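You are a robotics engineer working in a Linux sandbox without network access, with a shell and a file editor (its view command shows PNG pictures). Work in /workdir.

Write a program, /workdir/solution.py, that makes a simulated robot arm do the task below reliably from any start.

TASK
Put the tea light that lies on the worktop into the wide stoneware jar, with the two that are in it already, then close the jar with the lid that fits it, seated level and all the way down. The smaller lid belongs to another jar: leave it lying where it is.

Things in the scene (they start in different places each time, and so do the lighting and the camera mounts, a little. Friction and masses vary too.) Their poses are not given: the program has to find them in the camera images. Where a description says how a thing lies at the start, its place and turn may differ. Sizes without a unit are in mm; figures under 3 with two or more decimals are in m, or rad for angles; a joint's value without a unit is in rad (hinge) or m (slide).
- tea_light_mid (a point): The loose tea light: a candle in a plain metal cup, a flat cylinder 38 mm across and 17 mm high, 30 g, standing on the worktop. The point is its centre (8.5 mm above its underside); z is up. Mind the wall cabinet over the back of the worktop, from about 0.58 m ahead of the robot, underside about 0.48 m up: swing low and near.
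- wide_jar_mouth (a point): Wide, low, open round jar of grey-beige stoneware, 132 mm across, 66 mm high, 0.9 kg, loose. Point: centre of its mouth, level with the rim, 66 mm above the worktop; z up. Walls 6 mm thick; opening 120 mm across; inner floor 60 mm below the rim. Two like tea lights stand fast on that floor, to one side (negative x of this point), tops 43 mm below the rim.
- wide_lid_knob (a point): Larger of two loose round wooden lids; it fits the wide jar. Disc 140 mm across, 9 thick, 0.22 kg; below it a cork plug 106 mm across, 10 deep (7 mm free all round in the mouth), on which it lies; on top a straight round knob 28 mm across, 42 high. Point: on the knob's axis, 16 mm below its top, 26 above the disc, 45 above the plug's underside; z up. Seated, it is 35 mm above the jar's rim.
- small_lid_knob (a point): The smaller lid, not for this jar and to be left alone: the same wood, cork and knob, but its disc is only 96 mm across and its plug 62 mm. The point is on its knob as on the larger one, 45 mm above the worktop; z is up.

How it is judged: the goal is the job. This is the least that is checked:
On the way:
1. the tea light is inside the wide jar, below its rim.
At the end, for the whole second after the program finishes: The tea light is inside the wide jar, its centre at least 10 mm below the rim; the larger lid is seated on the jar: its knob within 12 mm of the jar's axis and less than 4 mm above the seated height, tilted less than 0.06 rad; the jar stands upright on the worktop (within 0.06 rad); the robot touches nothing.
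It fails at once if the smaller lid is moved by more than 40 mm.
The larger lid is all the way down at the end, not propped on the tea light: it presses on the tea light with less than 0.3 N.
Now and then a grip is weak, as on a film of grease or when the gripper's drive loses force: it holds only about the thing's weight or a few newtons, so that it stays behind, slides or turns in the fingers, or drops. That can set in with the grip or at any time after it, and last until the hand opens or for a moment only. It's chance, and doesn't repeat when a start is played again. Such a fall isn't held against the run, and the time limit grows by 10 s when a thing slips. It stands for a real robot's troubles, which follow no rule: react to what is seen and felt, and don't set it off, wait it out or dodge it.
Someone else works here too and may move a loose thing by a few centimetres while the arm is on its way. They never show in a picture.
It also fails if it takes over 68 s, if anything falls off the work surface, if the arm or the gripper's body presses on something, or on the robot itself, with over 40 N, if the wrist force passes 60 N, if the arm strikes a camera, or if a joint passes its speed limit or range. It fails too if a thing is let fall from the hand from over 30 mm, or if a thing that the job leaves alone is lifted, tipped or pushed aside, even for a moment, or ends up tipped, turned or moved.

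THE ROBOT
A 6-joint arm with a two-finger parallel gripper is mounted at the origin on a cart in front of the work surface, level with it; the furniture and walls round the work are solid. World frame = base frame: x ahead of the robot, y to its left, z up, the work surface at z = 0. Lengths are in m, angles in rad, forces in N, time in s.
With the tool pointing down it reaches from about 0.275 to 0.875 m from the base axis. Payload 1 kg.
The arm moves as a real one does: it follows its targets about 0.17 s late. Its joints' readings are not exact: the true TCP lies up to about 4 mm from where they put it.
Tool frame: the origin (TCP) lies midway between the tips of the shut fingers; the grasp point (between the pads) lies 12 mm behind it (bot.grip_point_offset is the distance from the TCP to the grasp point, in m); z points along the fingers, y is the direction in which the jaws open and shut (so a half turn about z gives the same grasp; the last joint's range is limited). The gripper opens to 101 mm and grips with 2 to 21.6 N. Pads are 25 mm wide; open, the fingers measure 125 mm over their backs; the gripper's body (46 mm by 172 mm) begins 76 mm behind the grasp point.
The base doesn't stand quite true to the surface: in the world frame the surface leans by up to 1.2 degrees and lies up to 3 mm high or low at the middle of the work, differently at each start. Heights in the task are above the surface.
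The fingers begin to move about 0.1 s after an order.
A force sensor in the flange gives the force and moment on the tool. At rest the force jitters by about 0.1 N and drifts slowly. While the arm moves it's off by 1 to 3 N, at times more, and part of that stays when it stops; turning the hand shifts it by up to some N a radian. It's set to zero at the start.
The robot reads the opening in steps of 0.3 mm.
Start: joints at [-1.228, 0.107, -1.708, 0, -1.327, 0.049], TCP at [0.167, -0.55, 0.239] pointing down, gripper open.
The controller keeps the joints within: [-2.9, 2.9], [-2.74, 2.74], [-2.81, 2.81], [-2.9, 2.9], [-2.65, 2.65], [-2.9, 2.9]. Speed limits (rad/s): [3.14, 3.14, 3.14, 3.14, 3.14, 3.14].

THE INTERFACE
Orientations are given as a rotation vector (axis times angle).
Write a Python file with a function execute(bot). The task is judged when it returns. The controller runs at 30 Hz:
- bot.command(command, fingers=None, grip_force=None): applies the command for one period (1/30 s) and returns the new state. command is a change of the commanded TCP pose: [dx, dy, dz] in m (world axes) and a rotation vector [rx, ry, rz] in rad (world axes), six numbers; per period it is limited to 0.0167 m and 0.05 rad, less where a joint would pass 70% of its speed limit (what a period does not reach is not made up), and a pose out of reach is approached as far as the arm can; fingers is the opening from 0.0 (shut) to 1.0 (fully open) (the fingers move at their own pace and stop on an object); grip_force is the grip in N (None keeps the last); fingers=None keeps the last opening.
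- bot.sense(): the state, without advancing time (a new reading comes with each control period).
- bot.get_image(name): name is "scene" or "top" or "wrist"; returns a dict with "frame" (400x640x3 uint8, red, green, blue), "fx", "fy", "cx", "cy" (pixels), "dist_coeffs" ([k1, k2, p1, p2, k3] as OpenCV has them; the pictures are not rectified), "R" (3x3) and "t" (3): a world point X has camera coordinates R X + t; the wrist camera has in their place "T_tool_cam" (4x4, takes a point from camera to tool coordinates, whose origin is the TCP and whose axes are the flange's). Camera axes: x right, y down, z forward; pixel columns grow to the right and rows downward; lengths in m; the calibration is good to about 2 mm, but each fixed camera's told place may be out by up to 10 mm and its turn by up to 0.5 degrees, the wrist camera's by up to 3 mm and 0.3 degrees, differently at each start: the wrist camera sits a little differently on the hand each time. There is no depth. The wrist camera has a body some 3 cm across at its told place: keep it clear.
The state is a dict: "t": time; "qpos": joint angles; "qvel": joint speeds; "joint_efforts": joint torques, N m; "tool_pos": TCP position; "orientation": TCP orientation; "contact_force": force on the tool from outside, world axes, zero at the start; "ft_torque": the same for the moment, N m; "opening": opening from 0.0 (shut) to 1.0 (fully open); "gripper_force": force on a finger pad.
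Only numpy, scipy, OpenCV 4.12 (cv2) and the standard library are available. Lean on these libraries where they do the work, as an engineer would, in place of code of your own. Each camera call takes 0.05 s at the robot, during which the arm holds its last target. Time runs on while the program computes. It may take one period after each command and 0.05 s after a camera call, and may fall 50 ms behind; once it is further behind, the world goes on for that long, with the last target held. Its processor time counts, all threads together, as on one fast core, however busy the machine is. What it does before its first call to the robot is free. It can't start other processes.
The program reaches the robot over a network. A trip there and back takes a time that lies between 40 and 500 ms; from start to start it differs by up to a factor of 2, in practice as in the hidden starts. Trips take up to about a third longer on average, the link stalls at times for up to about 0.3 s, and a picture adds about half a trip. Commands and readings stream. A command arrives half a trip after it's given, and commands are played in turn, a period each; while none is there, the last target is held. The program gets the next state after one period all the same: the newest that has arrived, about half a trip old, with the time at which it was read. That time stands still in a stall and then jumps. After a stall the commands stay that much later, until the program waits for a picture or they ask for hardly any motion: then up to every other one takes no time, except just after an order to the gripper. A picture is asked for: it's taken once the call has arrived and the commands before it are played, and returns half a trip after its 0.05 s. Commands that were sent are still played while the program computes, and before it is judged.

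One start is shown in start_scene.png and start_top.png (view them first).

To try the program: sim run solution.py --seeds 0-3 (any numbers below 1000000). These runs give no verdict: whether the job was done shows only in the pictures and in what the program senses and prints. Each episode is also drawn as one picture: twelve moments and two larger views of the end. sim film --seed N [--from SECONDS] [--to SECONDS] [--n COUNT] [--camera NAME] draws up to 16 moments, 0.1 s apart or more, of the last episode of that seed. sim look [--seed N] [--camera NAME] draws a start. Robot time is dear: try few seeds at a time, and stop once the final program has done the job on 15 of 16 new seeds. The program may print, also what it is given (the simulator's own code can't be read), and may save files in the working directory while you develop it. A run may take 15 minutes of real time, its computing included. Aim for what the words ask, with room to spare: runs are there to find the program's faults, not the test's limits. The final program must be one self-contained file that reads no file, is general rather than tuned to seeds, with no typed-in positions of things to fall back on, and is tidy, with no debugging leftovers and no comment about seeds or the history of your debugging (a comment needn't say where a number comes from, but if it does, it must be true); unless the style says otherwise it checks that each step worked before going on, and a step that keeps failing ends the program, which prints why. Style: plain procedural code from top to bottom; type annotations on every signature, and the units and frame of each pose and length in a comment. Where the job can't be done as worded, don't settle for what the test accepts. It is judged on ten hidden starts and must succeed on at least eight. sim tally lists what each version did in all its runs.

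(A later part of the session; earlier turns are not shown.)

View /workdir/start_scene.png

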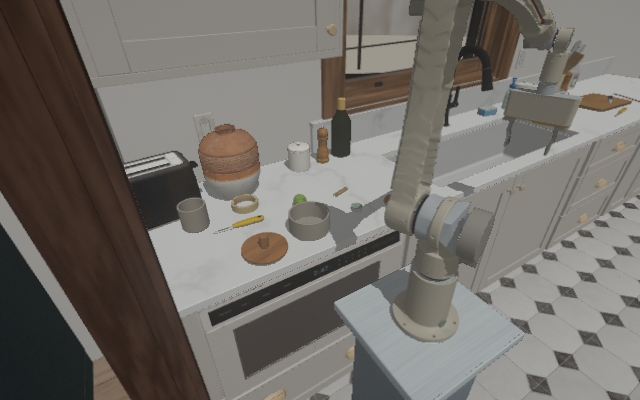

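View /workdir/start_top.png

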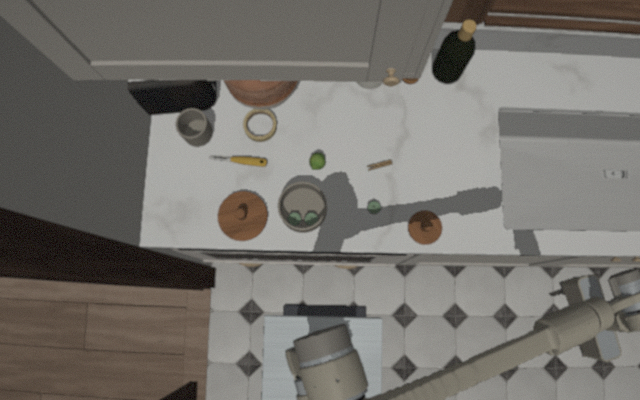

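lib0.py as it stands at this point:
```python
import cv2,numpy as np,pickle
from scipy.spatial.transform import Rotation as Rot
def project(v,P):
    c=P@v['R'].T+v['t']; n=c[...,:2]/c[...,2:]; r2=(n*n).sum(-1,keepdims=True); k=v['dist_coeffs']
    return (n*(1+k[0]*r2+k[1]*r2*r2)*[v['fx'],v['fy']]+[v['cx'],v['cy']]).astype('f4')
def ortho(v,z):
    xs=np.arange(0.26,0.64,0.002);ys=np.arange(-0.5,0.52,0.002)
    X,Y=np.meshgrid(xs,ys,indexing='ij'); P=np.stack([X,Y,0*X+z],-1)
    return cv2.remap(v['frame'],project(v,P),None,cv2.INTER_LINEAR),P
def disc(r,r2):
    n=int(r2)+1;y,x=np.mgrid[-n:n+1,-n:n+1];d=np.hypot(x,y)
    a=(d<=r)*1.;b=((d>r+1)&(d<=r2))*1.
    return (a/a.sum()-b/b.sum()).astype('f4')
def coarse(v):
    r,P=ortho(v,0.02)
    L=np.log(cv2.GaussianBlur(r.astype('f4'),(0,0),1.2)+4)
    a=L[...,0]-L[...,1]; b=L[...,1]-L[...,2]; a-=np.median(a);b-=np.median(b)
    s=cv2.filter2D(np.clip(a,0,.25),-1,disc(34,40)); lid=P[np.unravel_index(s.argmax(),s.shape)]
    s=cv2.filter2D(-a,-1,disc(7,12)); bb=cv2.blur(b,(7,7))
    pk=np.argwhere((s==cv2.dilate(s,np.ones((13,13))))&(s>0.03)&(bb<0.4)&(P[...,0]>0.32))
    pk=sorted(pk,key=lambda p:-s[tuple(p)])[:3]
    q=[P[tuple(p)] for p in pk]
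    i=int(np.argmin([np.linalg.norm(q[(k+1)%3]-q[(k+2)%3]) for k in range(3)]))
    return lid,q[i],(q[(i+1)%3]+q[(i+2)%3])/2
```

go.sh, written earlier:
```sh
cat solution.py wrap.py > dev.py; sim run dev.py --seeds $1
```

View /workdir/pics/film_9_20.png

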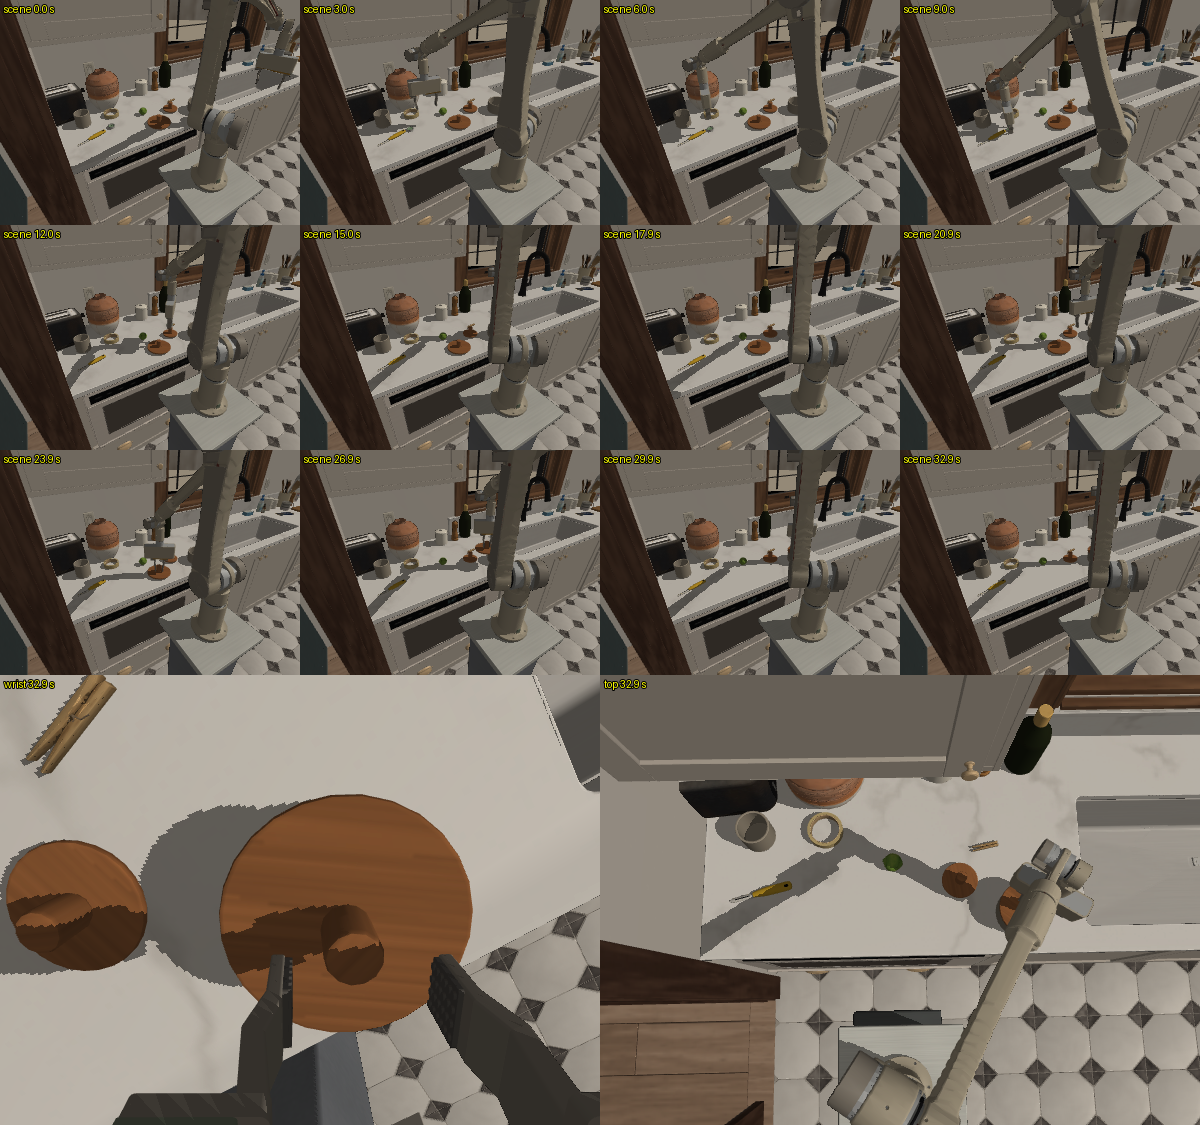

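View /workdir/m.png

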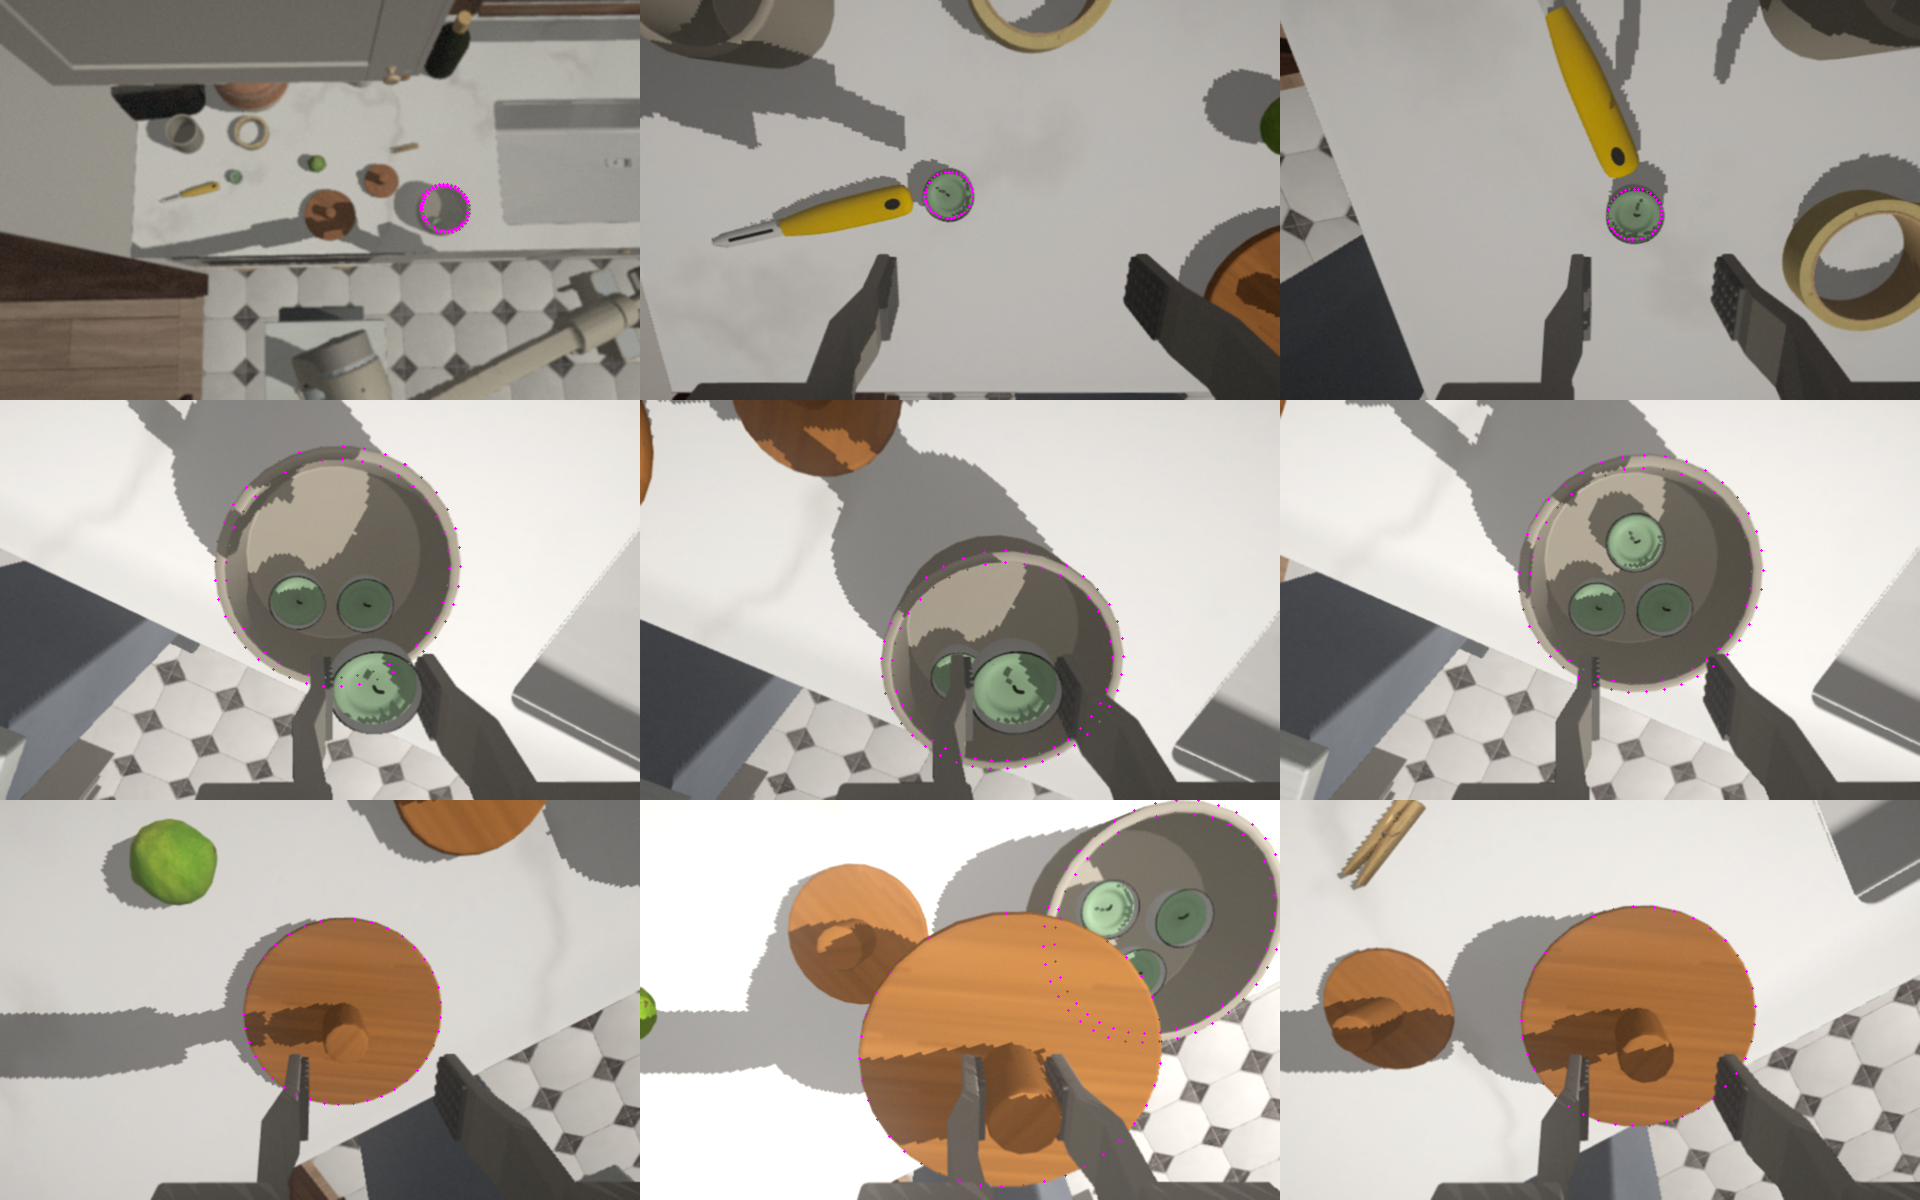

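```bash
cd /workdir; sh go.sh 6,13,17,25,11
```

```text
seed 6: ran (31.21 s, 1.27 s of it while the program computed)
  peaks (forces smoothed over 0.04 s; joint_speed as a share of its limit): {'wrist_N': 9.38, 'joint_speed': 0.29}
  printed:
    id d3274f
      [0.0] find_jar ([461.2, -175.0, 68.0], 0.9722) 
      [0.0] survey ([512.9, 375.1, 14.0], [461.2, -175.0, 68.0], [521.5, -853.2, 0.0], Lid([442.0, 82.0, 19.0], [0.0, 0.0, 1000.0])) 
      [4.3] measure_candle [511.4, 377.3, 14.8] 
      [4.3] clear_yaw 0.0000 
      [5.4] measure_candle [511.4, 376.9, 15.2] 
      [7.8] touch_down 0.0019 aim [511.4, 376.9, 1.2]
      [8.3] grip None ('0.0372', 15.0)
      [12.0] find_jar ([461.7, -172.7, 66.6], 0.7833) 
      [12.0] side_without_candles ([638.6, -769.6, -0.0], 2) 
      [13.3] find_jar ([460.9, -172.4, 67.2], 0.8333) 
      [13.3] side_without_candles (None, 3) 
      [16.3] touch_down 0.0067 aim [470.5, -183.9, 9.2]
      [18.4] find_jar ([461.3, -173.1, 67.1], 0.9111) 
      [18.4] side_without_candles (None, 3) 
    18.6 s: tea light into the jar: done
      [20.4] fit_lid Lid([437.8, 85.8, 17.7], [30.5, -8.1, 999.5]) 
      [22.7] grip None ('0.0274', 21.0)
      [24.8] fit_lid Lid([461.6, -68.9, 116.0], [28.5, -10.3, 999.5]) 
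      [24.8] lid_in_hand (Lid([461.6, -68.9, 116.0], [28.5, -10.3, 999.5]), Lid([1.3, 1.1, 11.0], [28.9, -5.7, -999.6])) 
      [24.8] find_jar ([461.8, -173.4, 66.9], 0.4444) 
      [27.9] touch_down 0.0859 aim [461.0, -171.7, 86.8]
      [29.6] fit_lid Lid([460.7, -172.6, 72.7], [35.7, -9.2, 999.3]) 
    29.7 s: lid onto the jar: done
seed 13: ran (63.58 s, 1.4 s of it while the program computed)
  peaks (forces smoothed over 0.04 s; joint_speed as a share of its limit): {'wrist_N': 16.66, 'joint_speed': 0.48}; upsets: ['tea_light was moved 32 mm at 1.4 s']
  printed:
    id 6f8735
      [0.0] find_jar ([470.7, 410.6, 68.0], 0.9389) 
      [0.0] survey ([450.7, -218.6, 14.0], [470.7, 410.6, 68.0], [395.7, -918.4, 0.0], Lid([518.0, 92.0, 19.0], [0.0, 0.0, 1000.0])) 
      [3.0] measure_candle [422.9, -249.4, 8.5] 
      [3.0] clear_yaw 0.6000 
      [4.7] measure_candle [424.1, -248.9, 9.7] 
      [7.0] touch_down -0.0016 aim [424.1, -248.9, -4.3]
      [7.7] grip None ('0.0368', 15.0)
      [11.9] find_jar ([460.3, 406.0, 66.7], 0.7833) 
      [11.9] side_without_candles ([530.0, -848.0, -0.0], 2) 
      [15.8] find_jar ([457.0, 405.0, 66.5], 0.7833) 
      [15.8] side_without_candles (None, 3) 
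      [18.7] touch_down 0.0085 aim [465.0, 392.3, 8.5]
      [20.6] find_jar ([458.0, 404.8, 66.9], 0.8611) 
      [20.6] side_without_candles (None, 3) 
    20.8 s: tea light into the jar: done
      [23.7] fit_lid Lid([504.3, 84.6, 13.8], [20.3, 1.3, 999.8]) 
      [26.1] grip None ('0.0277', 21.0)
      [28.6] fit_lid Lid([459.4, 298.2, 118.4], [20.6, 7.7, 999.8]) 
      [28.6] lid_in_hand (Lid([459.4, 298.2, 118.4], [20.6, 7.7, 999.8]), Lid([0.5, 1.6, 8.5], [20.8, 3.9, -999.8])) 
      [28.6] find_jar ([459.1, 403.3, 68.0], 0.6556) 
      [31.8] touch_down 0.0822 aim [457.7, 404.3, 85.5]
      [33.5] fit_lid Lid([459.2, 403.3, 72.9], [22.5, 8.1, 999.7]) 
    33.6 s: lid onto the jar: the lid does not sit level in the jar's mouth
      [34.3] fit_lid Lid([458.7, 402.9, 72.5], [22.6, 6.7, 999.7]) 
      [36.2] grip None ('0.0277', 21.0)
      [37.8] fit_lid Lid([460.2, 297.6, 118.9], [20.3, 9.6, 999.7]) 
      [37.8] lid_in_hand (Lid([460.2, 297.6, 118.9], [20.3, 9.6, 999.7]), Lid([0.2, 1.6, 9.1], [21.6, 2.5, -999.8])) 
      [37.8] find_jar ([458.9, 402.9, 68.0], 0.6889) 
      [41.2] touch_down 0.0827 aim [457.7, 404.1, 86.2]
      [43.2] fit_lid Lid([458.8, 402.8, 72.6], [22.0, 9.6, 999.7]) 
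    43.3 s: lid onto the jar: the lid does not sit level in the jar's mouth
      [44.0] fit_lid Lid([458.6, 402.6, 72.5], [21.0, 9.0, 999.7]) 
      [46.0] grip None ('0.0277', 21.0)
      [47.6] fit_lid Lid([459.9, 297.3, 119.1], [18.6, 9.3, 999.8]) 
      [47.6] lid_in_hand (Lid([459.9, 297.3, 119.1], [18.6, 9.3, 999.8]), Lid([0.2, 1.6, 9.0], [20.1, 1.9, -999.8])) 
      [47.6] find_jar ([458.9, 402.9, 68.1], 0.6722) 
      [50.9] touch_down 0.0826 aim [457.8, 404.1, 86.1]
      [52.6] fit_lid Lid([458.7, 402.8, 72.6], [22.3, 9.5, 999.7]) 
    52.7 s: lid onto the jar: the lid does not sit level in the jar's mouth
      [53.5] fit_lid Lid([458.5, 402.5, 72.5], [21.4, 7.6, 999.7]) 
      [55.4] grip None ('0.0277', 21.0)
      [57.0] fit_lid Lid([460.0, 297.3, 119.1], [20.6, 8.4, 999.8]) 
      [57.0] lid_in_hand (Lid([460.0, 297.3, 119.1], [20.6, 8.4, 999.8]), Lid([0.3, 1.6, 9.0], [21.1, 3.7, -999.8])) 
      [57.0] find_jar ([458.9, 402.9, 68.1], 0.6667) 
      [60.3] touch_down 0.0827 aim [457.7, 404.1, 86.1]
      [61.9] fit_lid Lid([458.9, 403.0, 72.9], [20.8, 8.0, 999.8]) 
    62.1 s: lid onto the jar: the lid does not sit level in the jar's mouth
    Giving up: lid onto the jar failed 4 times
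seed 17: ran (28.97 s, 1.18 s of it while the program computed)
  peaks (forces smoothed over 0.04 s; joint_speed as a share of its limit): {'wrist_N': 18.36, 'joint_speed': 0.32}
  printed:
    id 58ac05
      [0.0] find_jar ([402.3, -249.3, 68.0], 0.9778) 
      [0.0] survey ([424.7, 152.4, 14.0], [402.3, -249.3, 68.0], [729.7, -683.8, 0.0], Lid([422.0, -32.0, 19.0], [0.0, 0.0, 1000.0])) 
      [3.2] measure_candle [433.3, 147.1, 11.4] 
      [3.2] clear_yaw 0.0000 
      [4.2] measure_candle [433.9, 147.3, 15.0] 
      [6.6] touch_down 0.0022 aim [433.9, 147.3, 1.0]
      [7.3] grip None ('0.0372', 15.0)
      [10.5] find_jar ([417.3, -258.9, 60.3], 0.8667) 
      [10.5] side_without_candles ([698.7, -715.4, -0.0], 2) 
      [11.8] find_jar ([416.6, -258.4, 61.5], 0.7944) 
      [11.8] side_without_candles (None, 3) 
      [14.6] touch_down 0.0027 aim [427.1, -269.1, 3.5]
      [16.7] find_jar ([416.9, -258.5, 60.9], 0.9278) 
      [16.7] side_without_candles (None, 3) 
    16.8 s: tea light into the jar: done
      [18.4] fit_lid Lid([430.1, -38.2, 14.2], [18.7, -13.0, 999.7]) 
      [20.6] grip None ('0.0274', 21.0)
      [22.5] fit_lid Lid([416.4, -153.3, 112.6], [19.2, -14.4, 999.7]) 
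      [22.5] lid_in_hand (Lid([416.4, -153.3, 112.6], [19.2, -14.4, 999.7]), Lid([0.0, -0.5, 8.5], [22.9, 2.4, -999.7])) 
      [22.5] find_jar ([416.8, -259.8, 60.2], 0.4444) 
      [25.7] touch_down 0.0772 aim [416.4, -260.1, 77.7]
      [27.4] fit_lid Lid([415.5, -260.1, 67.4], [14.8, -20.5, 999.7]) 
    27.5 s: lid onto the jar: done
seed 25: ran (47.61 s, 1.09 s of it while the program computed)
  peaks (forces smoothed over 0.04 s; joint_speed as a share of its limit): {'wrist_N': 9.16, 'joint_speed': 0.55}
  printed:
    id 345745
      [0.0] find_jar ([429.0, 15.2, 68.0], 0.9667) 
      [0.0] survey ([494.8, 218.5, 14.0], [429.0, 15.2, 68.0], [558.1, -829.8, 0.0], Lid([434.0, -358.0, 19.0], [0.0, 0.0, 1000.0])) 
      [3.9] measure_candle [503.3, 223.4, 10.2] 
      [3.9] clear_yaw 0.0000 
      [5.0] measure_candle [503.2, 223.0, 9.2] 
      [7.2] touch_down -0.0022 aim [503.2, 223.0, -4.8]
      [7.7] grip None ('0.0372', 15.0)
      [10.2] find_jar ([441.0, 20.4, 63.8], 0.8167) 
      [10.2] side_without_candles ([662.2, -749.3, -0.0], 2) 
      [11.5] find_jar ([440.4, 20.3, 64.5], 0.8167) 
      [11.5] side_without_candles (None, 1) 
      [14.3] touch_down 0.0063 aim [450.4, 9.0, 6.5]
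      [16.2] find_jar ([440.3, 20.2, 64.0], 0.8722) 
      [16.2] side_without_candles (None, 3) 
    16.4 s: tea light into the jar: done
      [18.9] fit_lid Lid([437.1, -354.9, 16.3], [35.2, 5.6, 999.4]) 
      [21.1] grip None ('0.0277', 21.0)
    21.6 s: lid onto the jar: it slipped out of the fingers
      [22.9] fit_lid Lid([433.0, -352.5, 15.6], [35.5, 4.8, 999.4]) 
      [25.1] grip None ('0.0274', 21.0)
    25.6 s: lid onto the jar: it slipped out of the fingers
      [26.9] fit_lid Lid([429.6, -349.2, 15.6], [38.9, 4.4, 999.2]) 
      [29.1] grip None ('0.0274', 21.0)
      [31.6] fit_lid Lid([439.1, -83.1, 116.0], [23.6, 7.4, 999.7]) 
      [31.6] lid_in_hand (Lid([439.1, -83.1, 116.0], [23.6, 7.4, 999.7]), Lid([0.2, -2.2, 8.2], [23.8, 5.3, -999.7])) 
      [31.6] find_jar ([435.9, 18.7, 65.8], 0.6944) 
      [34.9] touch_down 0.0792 aim [436.7, 16.6, 83.0]
      [36.7] fit_lid Lid([435.8, 18.6, 70.1], [31.9, 10.3, 999.4]) 
    36.8 s: lid onto the jar: the lid does not sit level in the jar's mouth
      [37.4] fit_lid Lid([435.6, 18.4, 70.1], [31.9, 7.4, 999.5]) 
      [39.5] grip None ('0.0274', 21.0)
      [41.1] fit_lid Lid([434.6, -84.3, 116.7], [24.5, 8.5, 999.7]) 
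      [41.1] lid_in_hand (Lid([434.6, -84.3, 116.7], [24.5, 8.5, 999.7]), Lid([-0.3, -2.0, 9.2], [24.8, 5.1, -999.7])) 
      [41.1] find_jar ([436.0, 18.9, 65.9], 0.6500) 
      [44.4] touch_down 0.0808 aim [437.0, 17.2, 84.1]
      [46.0] fit_lid Lid([435.2, 18.7, 70.1], [31.4, 8.3, 999.5]) 
    46.2 s: lid onto the jar: the lid does not sit level in the jar's mouth
    Giving up: lid onto the jar failed 4 times
seed 11: ran (28.5 s, 0.87 s of it while the program computed)
  peaks (forces smoothed over 0.04 s; joint_speed as a share of its limit): {'wrist_N': 9.13, 'joint_speed': 0.45}
  printed:
    id a02cb3
      [0.0] find_jar ([426.9, -55.8, 68.0], 0.9167) 
      [0.0] survey ([537.1, -242.8, 14.0], [426.9, -55.8, 68.0], [-989.4, -144.9, 0.0], Lid([464.0, 396.0, 19.0], [0.0, 0.0, 1000.0])) 
      [2.9] measure_candle [545.1, -242.0, 8.5] 
      [2.9] clear_yaw 0.0000 
      [3.9] measure_candle [544.7, -242.5, 7.8] 
      [6.0] touch_down -0.0015 aim [544.7, -242.5, -6.2]
      [6.6] grip None ('0.0372', 15.0)
      [9.0] find_jar ([438.6, -56.2, 59.4], 0.8500) 
      [9.0] side_without_candles ([-982.5, -186.3, -0.0], 2) 
      [10.1] find_jar ([439.6, -56.2, 59.5], 0.7889) 
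      [10.1] side_without_candles ([-981.2, -192.7, -0.0], 2) 
      [12.8] touch_down 0.0025 aim [424.9, -59.1, 1.5]
      [14.6] find_jar ([438.6, -56.8, 59.6], 0.9389) 
      [14.6] side_without_candles (None, 3) 
    14.8 s: tea light into the jar: done
      [17.1] fit_lid Lid([472.5, 399.5, 7.1], [9.7, 10.6, 999.9]) 
      [19.3] grip None ('0.0274', 21.0)
      [22.1] fit_lid Lid([438.0, 47.5, 111.5], [5.8, 14.4, 999.9]) 
      [22.1] lid_in_hand (Lid([438.0, 47.5, 111.5], [5.8, 14.4, 999.9]), Lid([0.0, 1.3, 8.5], [-2.4, -15.1, -999.9])) 
      [22.1] find_jar ([438.6, -55.6, 60.2], 0.5111) 
      [25.3] touch_down 0.0757 aim [439.2, -54.6, 77.8]
      [27.0] fit_lid Lid([438.5, -55.8, 66.2], [9.8, 9.8, 999.9]) 
    27.1 s: lid onto the jar: done
seed 6 drawn, picture: /workdir/pics/film_14_6.png
seed 11 drawn, picture: /workdir/pics/film_14_11.png
seed 13 drawn, picture: /workdir/pics/film_14_13.png
seed 17 drawn, picture: /workdir/pics/film_14_17.png
seed 25 drawn, picture: /workdir/pics/film_14_25.png
5 run
```

```bash
cd /workdir; cat > a3.py <<'E'
import pickle,numpy as np,sys
np.set_printoptions(precision=1,suppress=True,linewidth=150)
def show(id,t0,t1):
    rec,log=pickle.load(open(f'd/run_{id}.pkl','rb'));print(id)
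    for c,k,s in log:
        if t0<s['t']<t1: print(round(s['t'],2),c[:3]*1000,s['tool_pos']*1000,s['contact_force'],round(s['opening']*101,1),round(s['gripper_force'],1),k)
if __name__=='__main__':
  show('345745',20.7,21.7)
  for id in ('58ac05','6f8735'):
    rec,log=pickle.load(open(f'd/run_{id}.pkl','rb'))
    F=np.array([np.linalg.norm(s['contact_force']) for c,k,s in log]);i=F.argmax();t=log[i][2]['t'];show(id,t-.5,t+.4)
E
python3 a3.py; python3 - <<'E'
import pickle,cv2,numpy as np
rec,log=pickle.load(open('/workdir/d/run_d3274f.pkl','rb'))
o=[np.clip((np.exp(a[0]['log_rgb'].astype('f4'))-4)*1.3,0,255).astype('u1')[...,::-1] for n,a,r in rec if n=='fit_lid']
cv2.imwrite('/workdir/m.png',np.hstack([cv2.resize(x[90:400,200:540],None,fx=2.8,fy=2.8) for x in o[:2]]))
E
```

View /workdir/m.png

```text
345745
20.72 [0. 0. 0.] [ 437.1 -354.8   26.5] [0.7 0.1 0.6] 55.4 0.0 {}
20.76 [0. 0. 0.] [ 437.4 -355.    26.8] [ 0.8 -0.2  0.8] 52.0 0.0 {}
20.79 [0. 0. 0.] [ 437.4 -355.    26.8] [0.6 0.1 0.6] 48.3 0.0 {}
20.82 [0. 0. 0.] [ 437.3 -354.9   26.7] [0.7 0.1 0.3] 43.9 0.0 {}
20.86 [0. 0. 0.] [ 437.1 -354.8   26.5] [0.7 0.2 0.3] 39.2 0.0 {}
20.89 [0. 0. 0.] [ 437.  -354.7   26.4] [0.4 0.  0.2] 34.8 0.0 {}
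20.93 [0. 0. 0.] [ 437.4 -355.2   26.4] [ 0.6 -1.2 -0.3] 30.1 0.3 {}
20.96 [0. 0. 0.] [ 437.3 -355.    26.5] [ 0.4  0.4 -0.8] 27.7 21.0 {}
20.99 [0. 0. 0.] [ 437.3 -354.9   26.5] [ 0.6 -0.   0. ] 27.7 21.0 {}
21.02 [0. 0. 0.] [ 437.3 -354.9   26.5] [0.7 0.1 0.5] 27.4 21.0 {}
21.05 [0. 0. 0.] [ 437.3 -354.9   26.4] [0.6 0.1 0.6] 27.7 21.0 {}
21.09 [0. 0. 0.] [ 437.3 -354.9   26.5] [ 0.7 -0.   0.5] 27.7 21.0 {}
21.12 [0.  0.  0.4] [ 437.3 -354.9   26.5] [0.5 0.1 0.4] 27.7 21.0 {}
21.15 [0.  0.  1.1] [ 437.3 -354.9   26.4] [0.6 0.3 0.5] 27.7 16.7 {}
21.19 [0.  0.  1.9] [ 437.3 -354.8   26.4] [ 0.6 -0.1  0.6] 27.7 13.9 {}
21.23 [-0.   0.   2.7] [ 437.3 -354.8   26.4] [0.6 0.2 0.6] 27.7 13.5 {}
21.25 [0.  0.  3.4] [ 437.3 -354.8   26.4] [0.8 0.3 0.6] 27.7 13.4 {}
21.29 [-0.   0.   4.2] [ 437.2 -354.8   26.5] [ 1.1 -0.4 -0. ] 27.7 13.4 {}
21.32 [ 0. -0.  5.] [ 436.8 -354.5   26.7] [ 1.3 -0.2 -1.4] 27.7 13.4 {}
21.36 [ 0.  -0.   5.7] [ 435.7 -353.7   27.3] [ 1.3  0.  -1.9] 27.7 13.4 {}
21.38 [0.  0.  6.5] [ 434.8 -353.    28.1] [ 1.3  0.4 -2.1] 27.7 13.4 {}
21.43 [0.  0.  7.2] [ 433.8 -352.3   30.7] [ 0.5  0.3 -2.8] 27.7 13.4 {}
21.46 [ 0.  -0.   7.2] [ 433.8 -352.2   34. ] [ 0.8  1.  -3.4] 27.7 13.4 {}
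21.49 [0.  0.  7.2] [ 434.1 -352.4   38.6] [ 1.1  0.8 -2.8] 27.7 13.4 {}
21.52 [-0.   0.   7.2] [ 434.6 -352.9   44.3] [ 0.9  0.9 -2.7] 27.4 13.4 {}
21.56 [-0.   0.   7.2] [ 435.3 -353.4   50.8] [ 0.5  0.4 -1.6] 27.4 13.4 {}
21.58 [ 0.  -0.   6.5] [ 435.9 -353.8   56. ] [ 0.5  0.4 -1.4] 27.0 13.3 {}
21.62 [-0.   0.   5.7] [ 436.6 -354.2   65.8] [-1.5  2.   0.6] 17.6 0.0 {}
21.66 [0. 0. 0.] [ 438.2 -355.6   73.6] [0.9 0.7 0.1] 9.1 0.0 {'fingers': 0.5346534653465346}
21.69 [0. 0. 0.] [ 438.6 -355.9   81.2] [1.8 0.8 0.4] 4.4 0.0 {}
58ac05
6.33 [ 0.   0.  -0.5] [433.6 146.9   4.3] [-1.4 -1.5  0.8] 54.1 0.0 {}
6.37 [ 0.   0.  -0.5] [433.5 146.9   3.7] [-1.4 -1.6  0.4] 54.1 0.0 {}
6.4 [ 0.   0.  -0.5] [433.4 146.8   3.1] [-1.6 -2.2  0.4] 54.1 0.0 {}
6.43 [ 0.   0.  -0.5] [433.3 146.8   2.5] [-1.6 -2.   0.5] 54.1 0.0 {}
6.47 [ 0.   0.  -0.5] [433.3 146.8   2.4] [-2.3 -2.   1. ] 54.1 0.0 {}
6.5 [ 0.   0.  -0.5] [434.4 147.1   2.3] [-0.5 -1.7  1.2] 54.1 0.7 {}
6.53 [ 0.   0.  -0.5] [434.5 147.2   2.3] [-1.5 -1.7  3.6] 54.1 1.9 {}
6.57 [ 0.   0.  -0.5] [434.5 147.2   2.2] [-2.8 -2.5  9.3] 54.1 5.3 {}
6.6 [0. 0. 8.] [434.5 147.2   2.3] [-3.4 -2.8  9.5] 54.1 5.0 {}
6.63 [0.  0.  0.2] [434.6 147.2   2.3] [-4.1 -2.7  9.2] 54.1 4.1 {}
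6.67 [-0.  -0.   0.5] [434.6 147.2   2.3] [-4.6 -3.3 12. ] 54.1 5.8 {}
6.7 [0.  0.  0.5] [434.6 147.2   2.2] [-5.3 -3.7 14.1] 54.1 7.2 {}
6.73 [0.  0.  0.2] [434.6 147.2   2.2] [-6.  -3.9 15.5] 54.1 7.5 {}
6.77 [0. 0. 0.] [434.6 147.2   2.2] [-6.7 -3.9 16.8] 54.1 8.3 {'fingers': 0.0, 'grip_force': 15.0}
6.8 [0. 0. 0.] [434.7 147.2   2.2] [-7.3 -4.2 18.5] 54.1 9.2 {}
6.83 [0. 0. 0.] [434.7 147.2   2.3] [-7.  -4.1 17.7] 54.1 8.8 {}
6.87 [0. 0. 0.] [434.6 147.2   2.3] [-5.7 -3.3 12.7] 54.1 6.4 {}
6.89 [0. 0. 0.] [434.6 147.2   2.3] [-4.3 -3.2  8.7] 54.1 4.3 {}
6.93 [0. 0. 0.] [434.5 147.2   2.3] [-1.9 -2.5  2.8] 54.1 1.5 {}
6.97 [0. 0. 0.] [434.5 147.2   2.3] [-1.  -2.1 -0. ] 54.1 0.2 {}
7.0 [0. 0. 0.] [433.7 146.9   2.5] [-1.2 -1.9 -0.4] 54.1 0.0 {}
7.03 [0. 0. 0.] [432.8 146.7   2.6] [-1.9 -2.1 -0.1] 53.4 0.0 {}
7.07 [0. 0. 0.] [432.5 146.5   2.8] [-1.7 -1.8  0. ] 51.0 0.0 {}
7.09 [0. 0. 0.] [432.5 146.5   2.9] [-1.4 -2.   0.1] 48.3 0.0 {}
7.12 [0. 0. 0.] [432.6 146.5   3. ] [-1.3 -1.9  0.1] 43.9 0.0 {}
7.17 [0. 0. 0.] [432.6 146.6   3.3] [-1.4 -2.1  0.1] 38.5 0.2 {}
6f8735
6.76 [ 0.   0.  -0.5] [ 424.2 -248.9   -1.4] [ 3.  -2.9  2.6] 54.1 1.7 {}
6.78 [ 0.   0.  -0.5] [ 424.7 -249.2   -1.4] [ 4.  -3.3  0.9] 54.1 0.4 {}
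6.78 [ 0.   0.  -0.5] [ 424.7 -249.2   -1.4] [ 4.  -3.3  0.9] 54.1 0.4 {}
6.78 [ 0.   0.  -0.5] [ 424.7 -249.2   -1.4] [ 4.  -3.3  0.9] 54.1 0.4 {}
6.78 [ 0.   0.  -0.5] [ 424.7 -249.2   -1.4] [ 4.  -3.3  0.9] 54.1 0.4 {}
6.78 [ 0.   0.  -0.5] [ 424.7 -249.2   -1.4] [ 4.  -3.3  0.9] 54.1 0.4 {}
6.96 [ 0.   0.  -0.5] [ 424.8 -249.2   -1.6] [ 1.3 -1.6 10.3] 54.1 5.3 {}
6.99 [ 0.   0.  -0.5] [ 424.8 -249.2   -1.6] [ 1.4 -1.6 11.2] 54.1 5.6 {}
7.03 [0.  0.  7.9] [ 424.8 -249.2   -1.6] [ 1.3 -1.7 11.5] 54.1 5.8 {}
7.06 [ 0.  -0.   0.2] [ 424.8 -249.2   -1.6] [ 1.2 -1.4 12. ] 54.1 6.0 {}
7.09 [-0.   0.   0.5] [ 424.8 -249.2   -1.6] [ 0.9 -1.5 12.7] 54.1 6.3 {}
7.12 [0.  0.  0.5] [ 424.8 -249.2   -1.6] [ 0.8 -1.3 13.7] 54.1 6.8 {}
7.16 [0.  0.  0.2] [ 424.8 -249.2   -1.6] [ 0.6 -0.9 14.7] 54.1 7.3 {}
7.19 [0. 0. 0.] [ 424.8 -249.2   -1.7] [ 0.2 -0.7 16. ] 54.1 7.9 {'fingers': 0.0, 'grip_force': 15.0}
7.22 [0. 0. 0.] [ 424.8 -249.2   -1.7] [-0.1 -0.6 16.9] 54.1 8.5 {}
7.26 [0. 0. 0.] [ 424.8 -249.2   -1.7] [ 0.3 -0.7 15.7] 54.1 7.8 {}
7.29 [0. 0. 0.] [ 424.8 -249.2   -1.6] [ 1.  -1.5 11.2] 54.1 5.6 {}
7.33 [0. 0. 0.] [ 424.8 -249.2   -1.5] [ 2.  -2.2  6.4] 54.1 3.3 {}
7.36 [0. 0. 0.] [ 424.8 -249.2   -1.4] [ 2.5 -2.8  3.6] 54.1 1.7 {}
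7.38 [0. 0. 0.] [ 424.8 -249.2   -1.4] [ 3.3 -3.1  2. ] 54.1 0.9 {}
7.42 [0. 0. 0.] [ 424.7 -249.2   -1.3] [ 3.8 -3.4 -0. ] 54.1 0.0 {}
7.46 [0. 0. 0.] [ 424.3 -248.8   -1.1] [ 3.3 -2.7  0.6] 53.0 0.0 {}
7.49 [0. 0. 0.] [ 424.  -248.6   -1. ] [ 3.8 -2.9  0.4] 50.0 0.0 {}
7.53 [0. 0. 0.] [ 423.7 -248.6   -0.9] [ 3.7 -3.1  0.6] 46.3 0.0 {}
7.56 [0. 0. 0.] [ 423.7 -248.6   -0.8] [ 3.5 -3.3  0.1] 41.9 0.0 {}
7.59 [0. 0. 0.] [ 423.7 -248.5   -0.7] [ 3.5 -2.8  0.2] 37.2 0.6 {}
```

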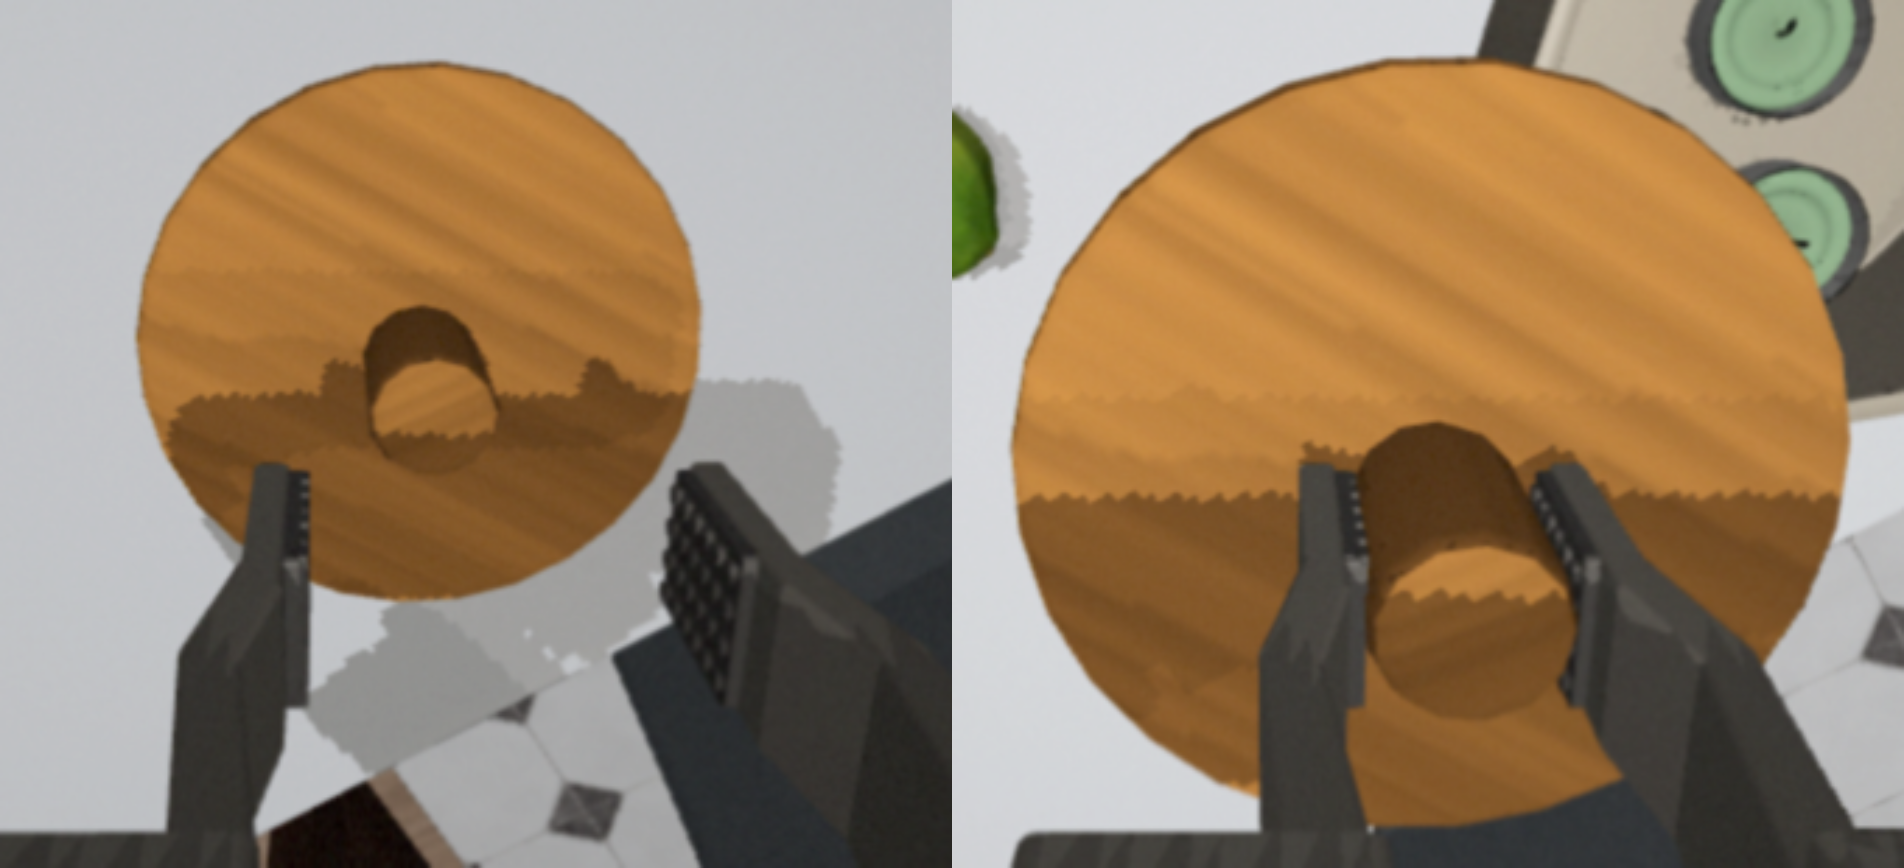

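```bash
cd /workdir; python3 - <<'E'
from lib0 import *
import glob
log,p=pickle.load(open('d/p1.pkl','rb'))
n,v,s=p[9];f=cv2.resize(v['frame'][0:200,290:450,::-1],None,fx=5,fy=5,interpolation=cv2.INTER_CUBIC)
for h in (0,.088,.2,.25,.3,.35,.4):
    u=(project(v,s['tool_pos']+[0,0,h])-[290,0])*5;cv2.circle(f,tuple(u.astype(int)),4,(0,0,255),-1);cv2.putText(f,str(h),tuple((u+[60,0]).astype(int)),0,.6,(0,0,255),2)
cv2.imwrite('m.png',f)
for g in glob.glob('d/run_*'):
    rec,log=pickle.load(open(g,'rb'));o=[];last=None
    for c,k,s in log:
        x=round(s['gripper_force']/2)*2
        if x!=last and (x>9 or (last or 0)>9): o.append((round(s['t'],1),x))
        last=x
    print(g,o)
E
```

View /workdir/m.png

```text
d/run_a02cb3.pkl [(6.5, 10), (6.5, 16), (6.5, 14), (6.6, 16), (6.7, 14), (6.7, 16), (6.8, 14), (6.8, 16), (6.8, 14), (6.9, 16), (7.0, 14), (7.0, 16), (7.1, 14), (7.1, 16), (7.2, 14), (7.3, 16), (7.5, 14), (7.6, 16), (7.6, 14), (7.7, 16), (7.7, 14), (7.8, 16), (7.8, 14), (7.9, 16), (8.0, 14), (8.1, 16), (8.1, 14), (8.2, 16), (8.2, 14), (8.2, 16), (8.3, 14), (8.4, 16), (8.4, 14), (8.4, 16), (8.5, 14), (8.6, 16), (8.6, 14), (8.8, 16), (8.8, 14), (8.9, 16), (8.9, 14), (9.0, 16), (9.4, 14), (9.5, 16), (9.5, 14), (9.6, 16), (9.7, 14), (9.7, 16), (9.8, 14), (9.8, 16), (9.8, 14), (9.9, 16), (9.9, 14), (10.0, 16), (10.0, 14), (10.1, 16), (10.1, 14), (10.5, 16), (10.6, 14), (10.7, 16), (10.7, 14), (10.8, 16), (10.8, 14), (10.9, 16), (10.9, 14), (11.1, 16), (11.1, 14), (11.2, 16), (11.2, 14), (11.3, 16), (11.4, 14), (11.4, 16), (11.4, 14), (11.5, 16), (11.5, 14), (11.6, 16), (11.6, 14), (11.7, 16), (11.8, 14), (11.9, 16), (11.9, 14), (12.0, 16), (12.0, 14), (12.1, 16), (12.1, 14), (12.2, 16), (12.2, 14), (12.3, 16), (12.3, 14), (12.4, 16), (12.5, 14), (12.5, 16), (12.6, 14), (12.6, 16), (12.7, 14), (12.8, 16), (13.0, 0), (19.1, 20), (25.2, 22), (25.8, 0)]
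d/run_6f8735.pkl [(7.6, 16), (7.7, 14), (7.7, 16), (7.7, 14), (8.0, 16), (8.0, 14), (8.1, 16), (8.2, 14), (8.4, 16), (8.4, 14), (8.7, 16), (8.8, 14), (8.9, 16), (8.9, 14), (8.9, 16), (9.0, 14), (11.9, 16), (11.9, 14), (12.4, 16), (12.5, 14), (15.5, 16), (15.6, 14), (15.6, 16), (15.7, 14), (15.7, 16), (15.8, 14), (15.8, 16), (16.3, 14), (16.3, 16), (16.4, 14), (16.6, 16), (16.6, 14), (16.7, 16), (16.8, 14), (16.9, 16), (16.9, 14), (17.0, 16), (17.1, 14), (17.1, 16), (17.1, 14), (17.3, 16), (17.4, 14), (17.5, 16), (17.5, 14), (17.6, 16), (17.7, 14), (17.7, 16), (17.8, 14), (17.8, 16), (17.8, 14), (17.9, 16), (17.9, 14), (18.0, 16), (18.0, 14), (18.1, 16), (18.2, 14), (18.4, 16), (18.4, 14), (18.5, 16), (18.6, 14), (18.6, 16), (18.9, 14), (18.9, 0), (25.9, 18), (25.9, 20), (31.7, 22), (32.3, 6), (36.1, 18), (36.1, 20), (41.2, 22), (42.0, 0), (45.8, 20), (50.8, 22), (51.4, 6), (55.2, 18), (55.2, 20), (60.2, 22), (60.8, 6)]
d/run_3873b3.pkl [(9.2, 14), (17.4, 16), (17.7, 0), (24.0, 22), (24.0, 20), (30.1, 0)]
d/run_58ac05.pkl [(6.8, 10), (6.8, 8), (7.2, 14), (14.6, 16), (14.8, 4), (20.4, 22), (20.5, 20), (25.6, 22), (26.3, 0)]
d/run_345745.pkl [(7.6, 10), (7.6, 14), (14.2, 16), (14.5, 0), (21.0, 20), (21.1, 16), (21.2, 14), (21.6, 0), (24.9, 20), (25.1, 12), (25.2, 8), (28.9, 20), (34.8, 22), (35.1, 20), (35.1, 22), (35.1, 20), (35.3, 0), (39.3, 20), (44.3, 22), (44.6, 20), (44.6, 22), (44.7, 20), (44.9, 0)]
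d/run_d3274f.pkl [(8.2, 16), (16.4, 18), (16.5, 16), (16.5, 6), (22.5, 12), (22.6, 20), (27.8, 22), (28.4, 20), (28.5, 0)]
```

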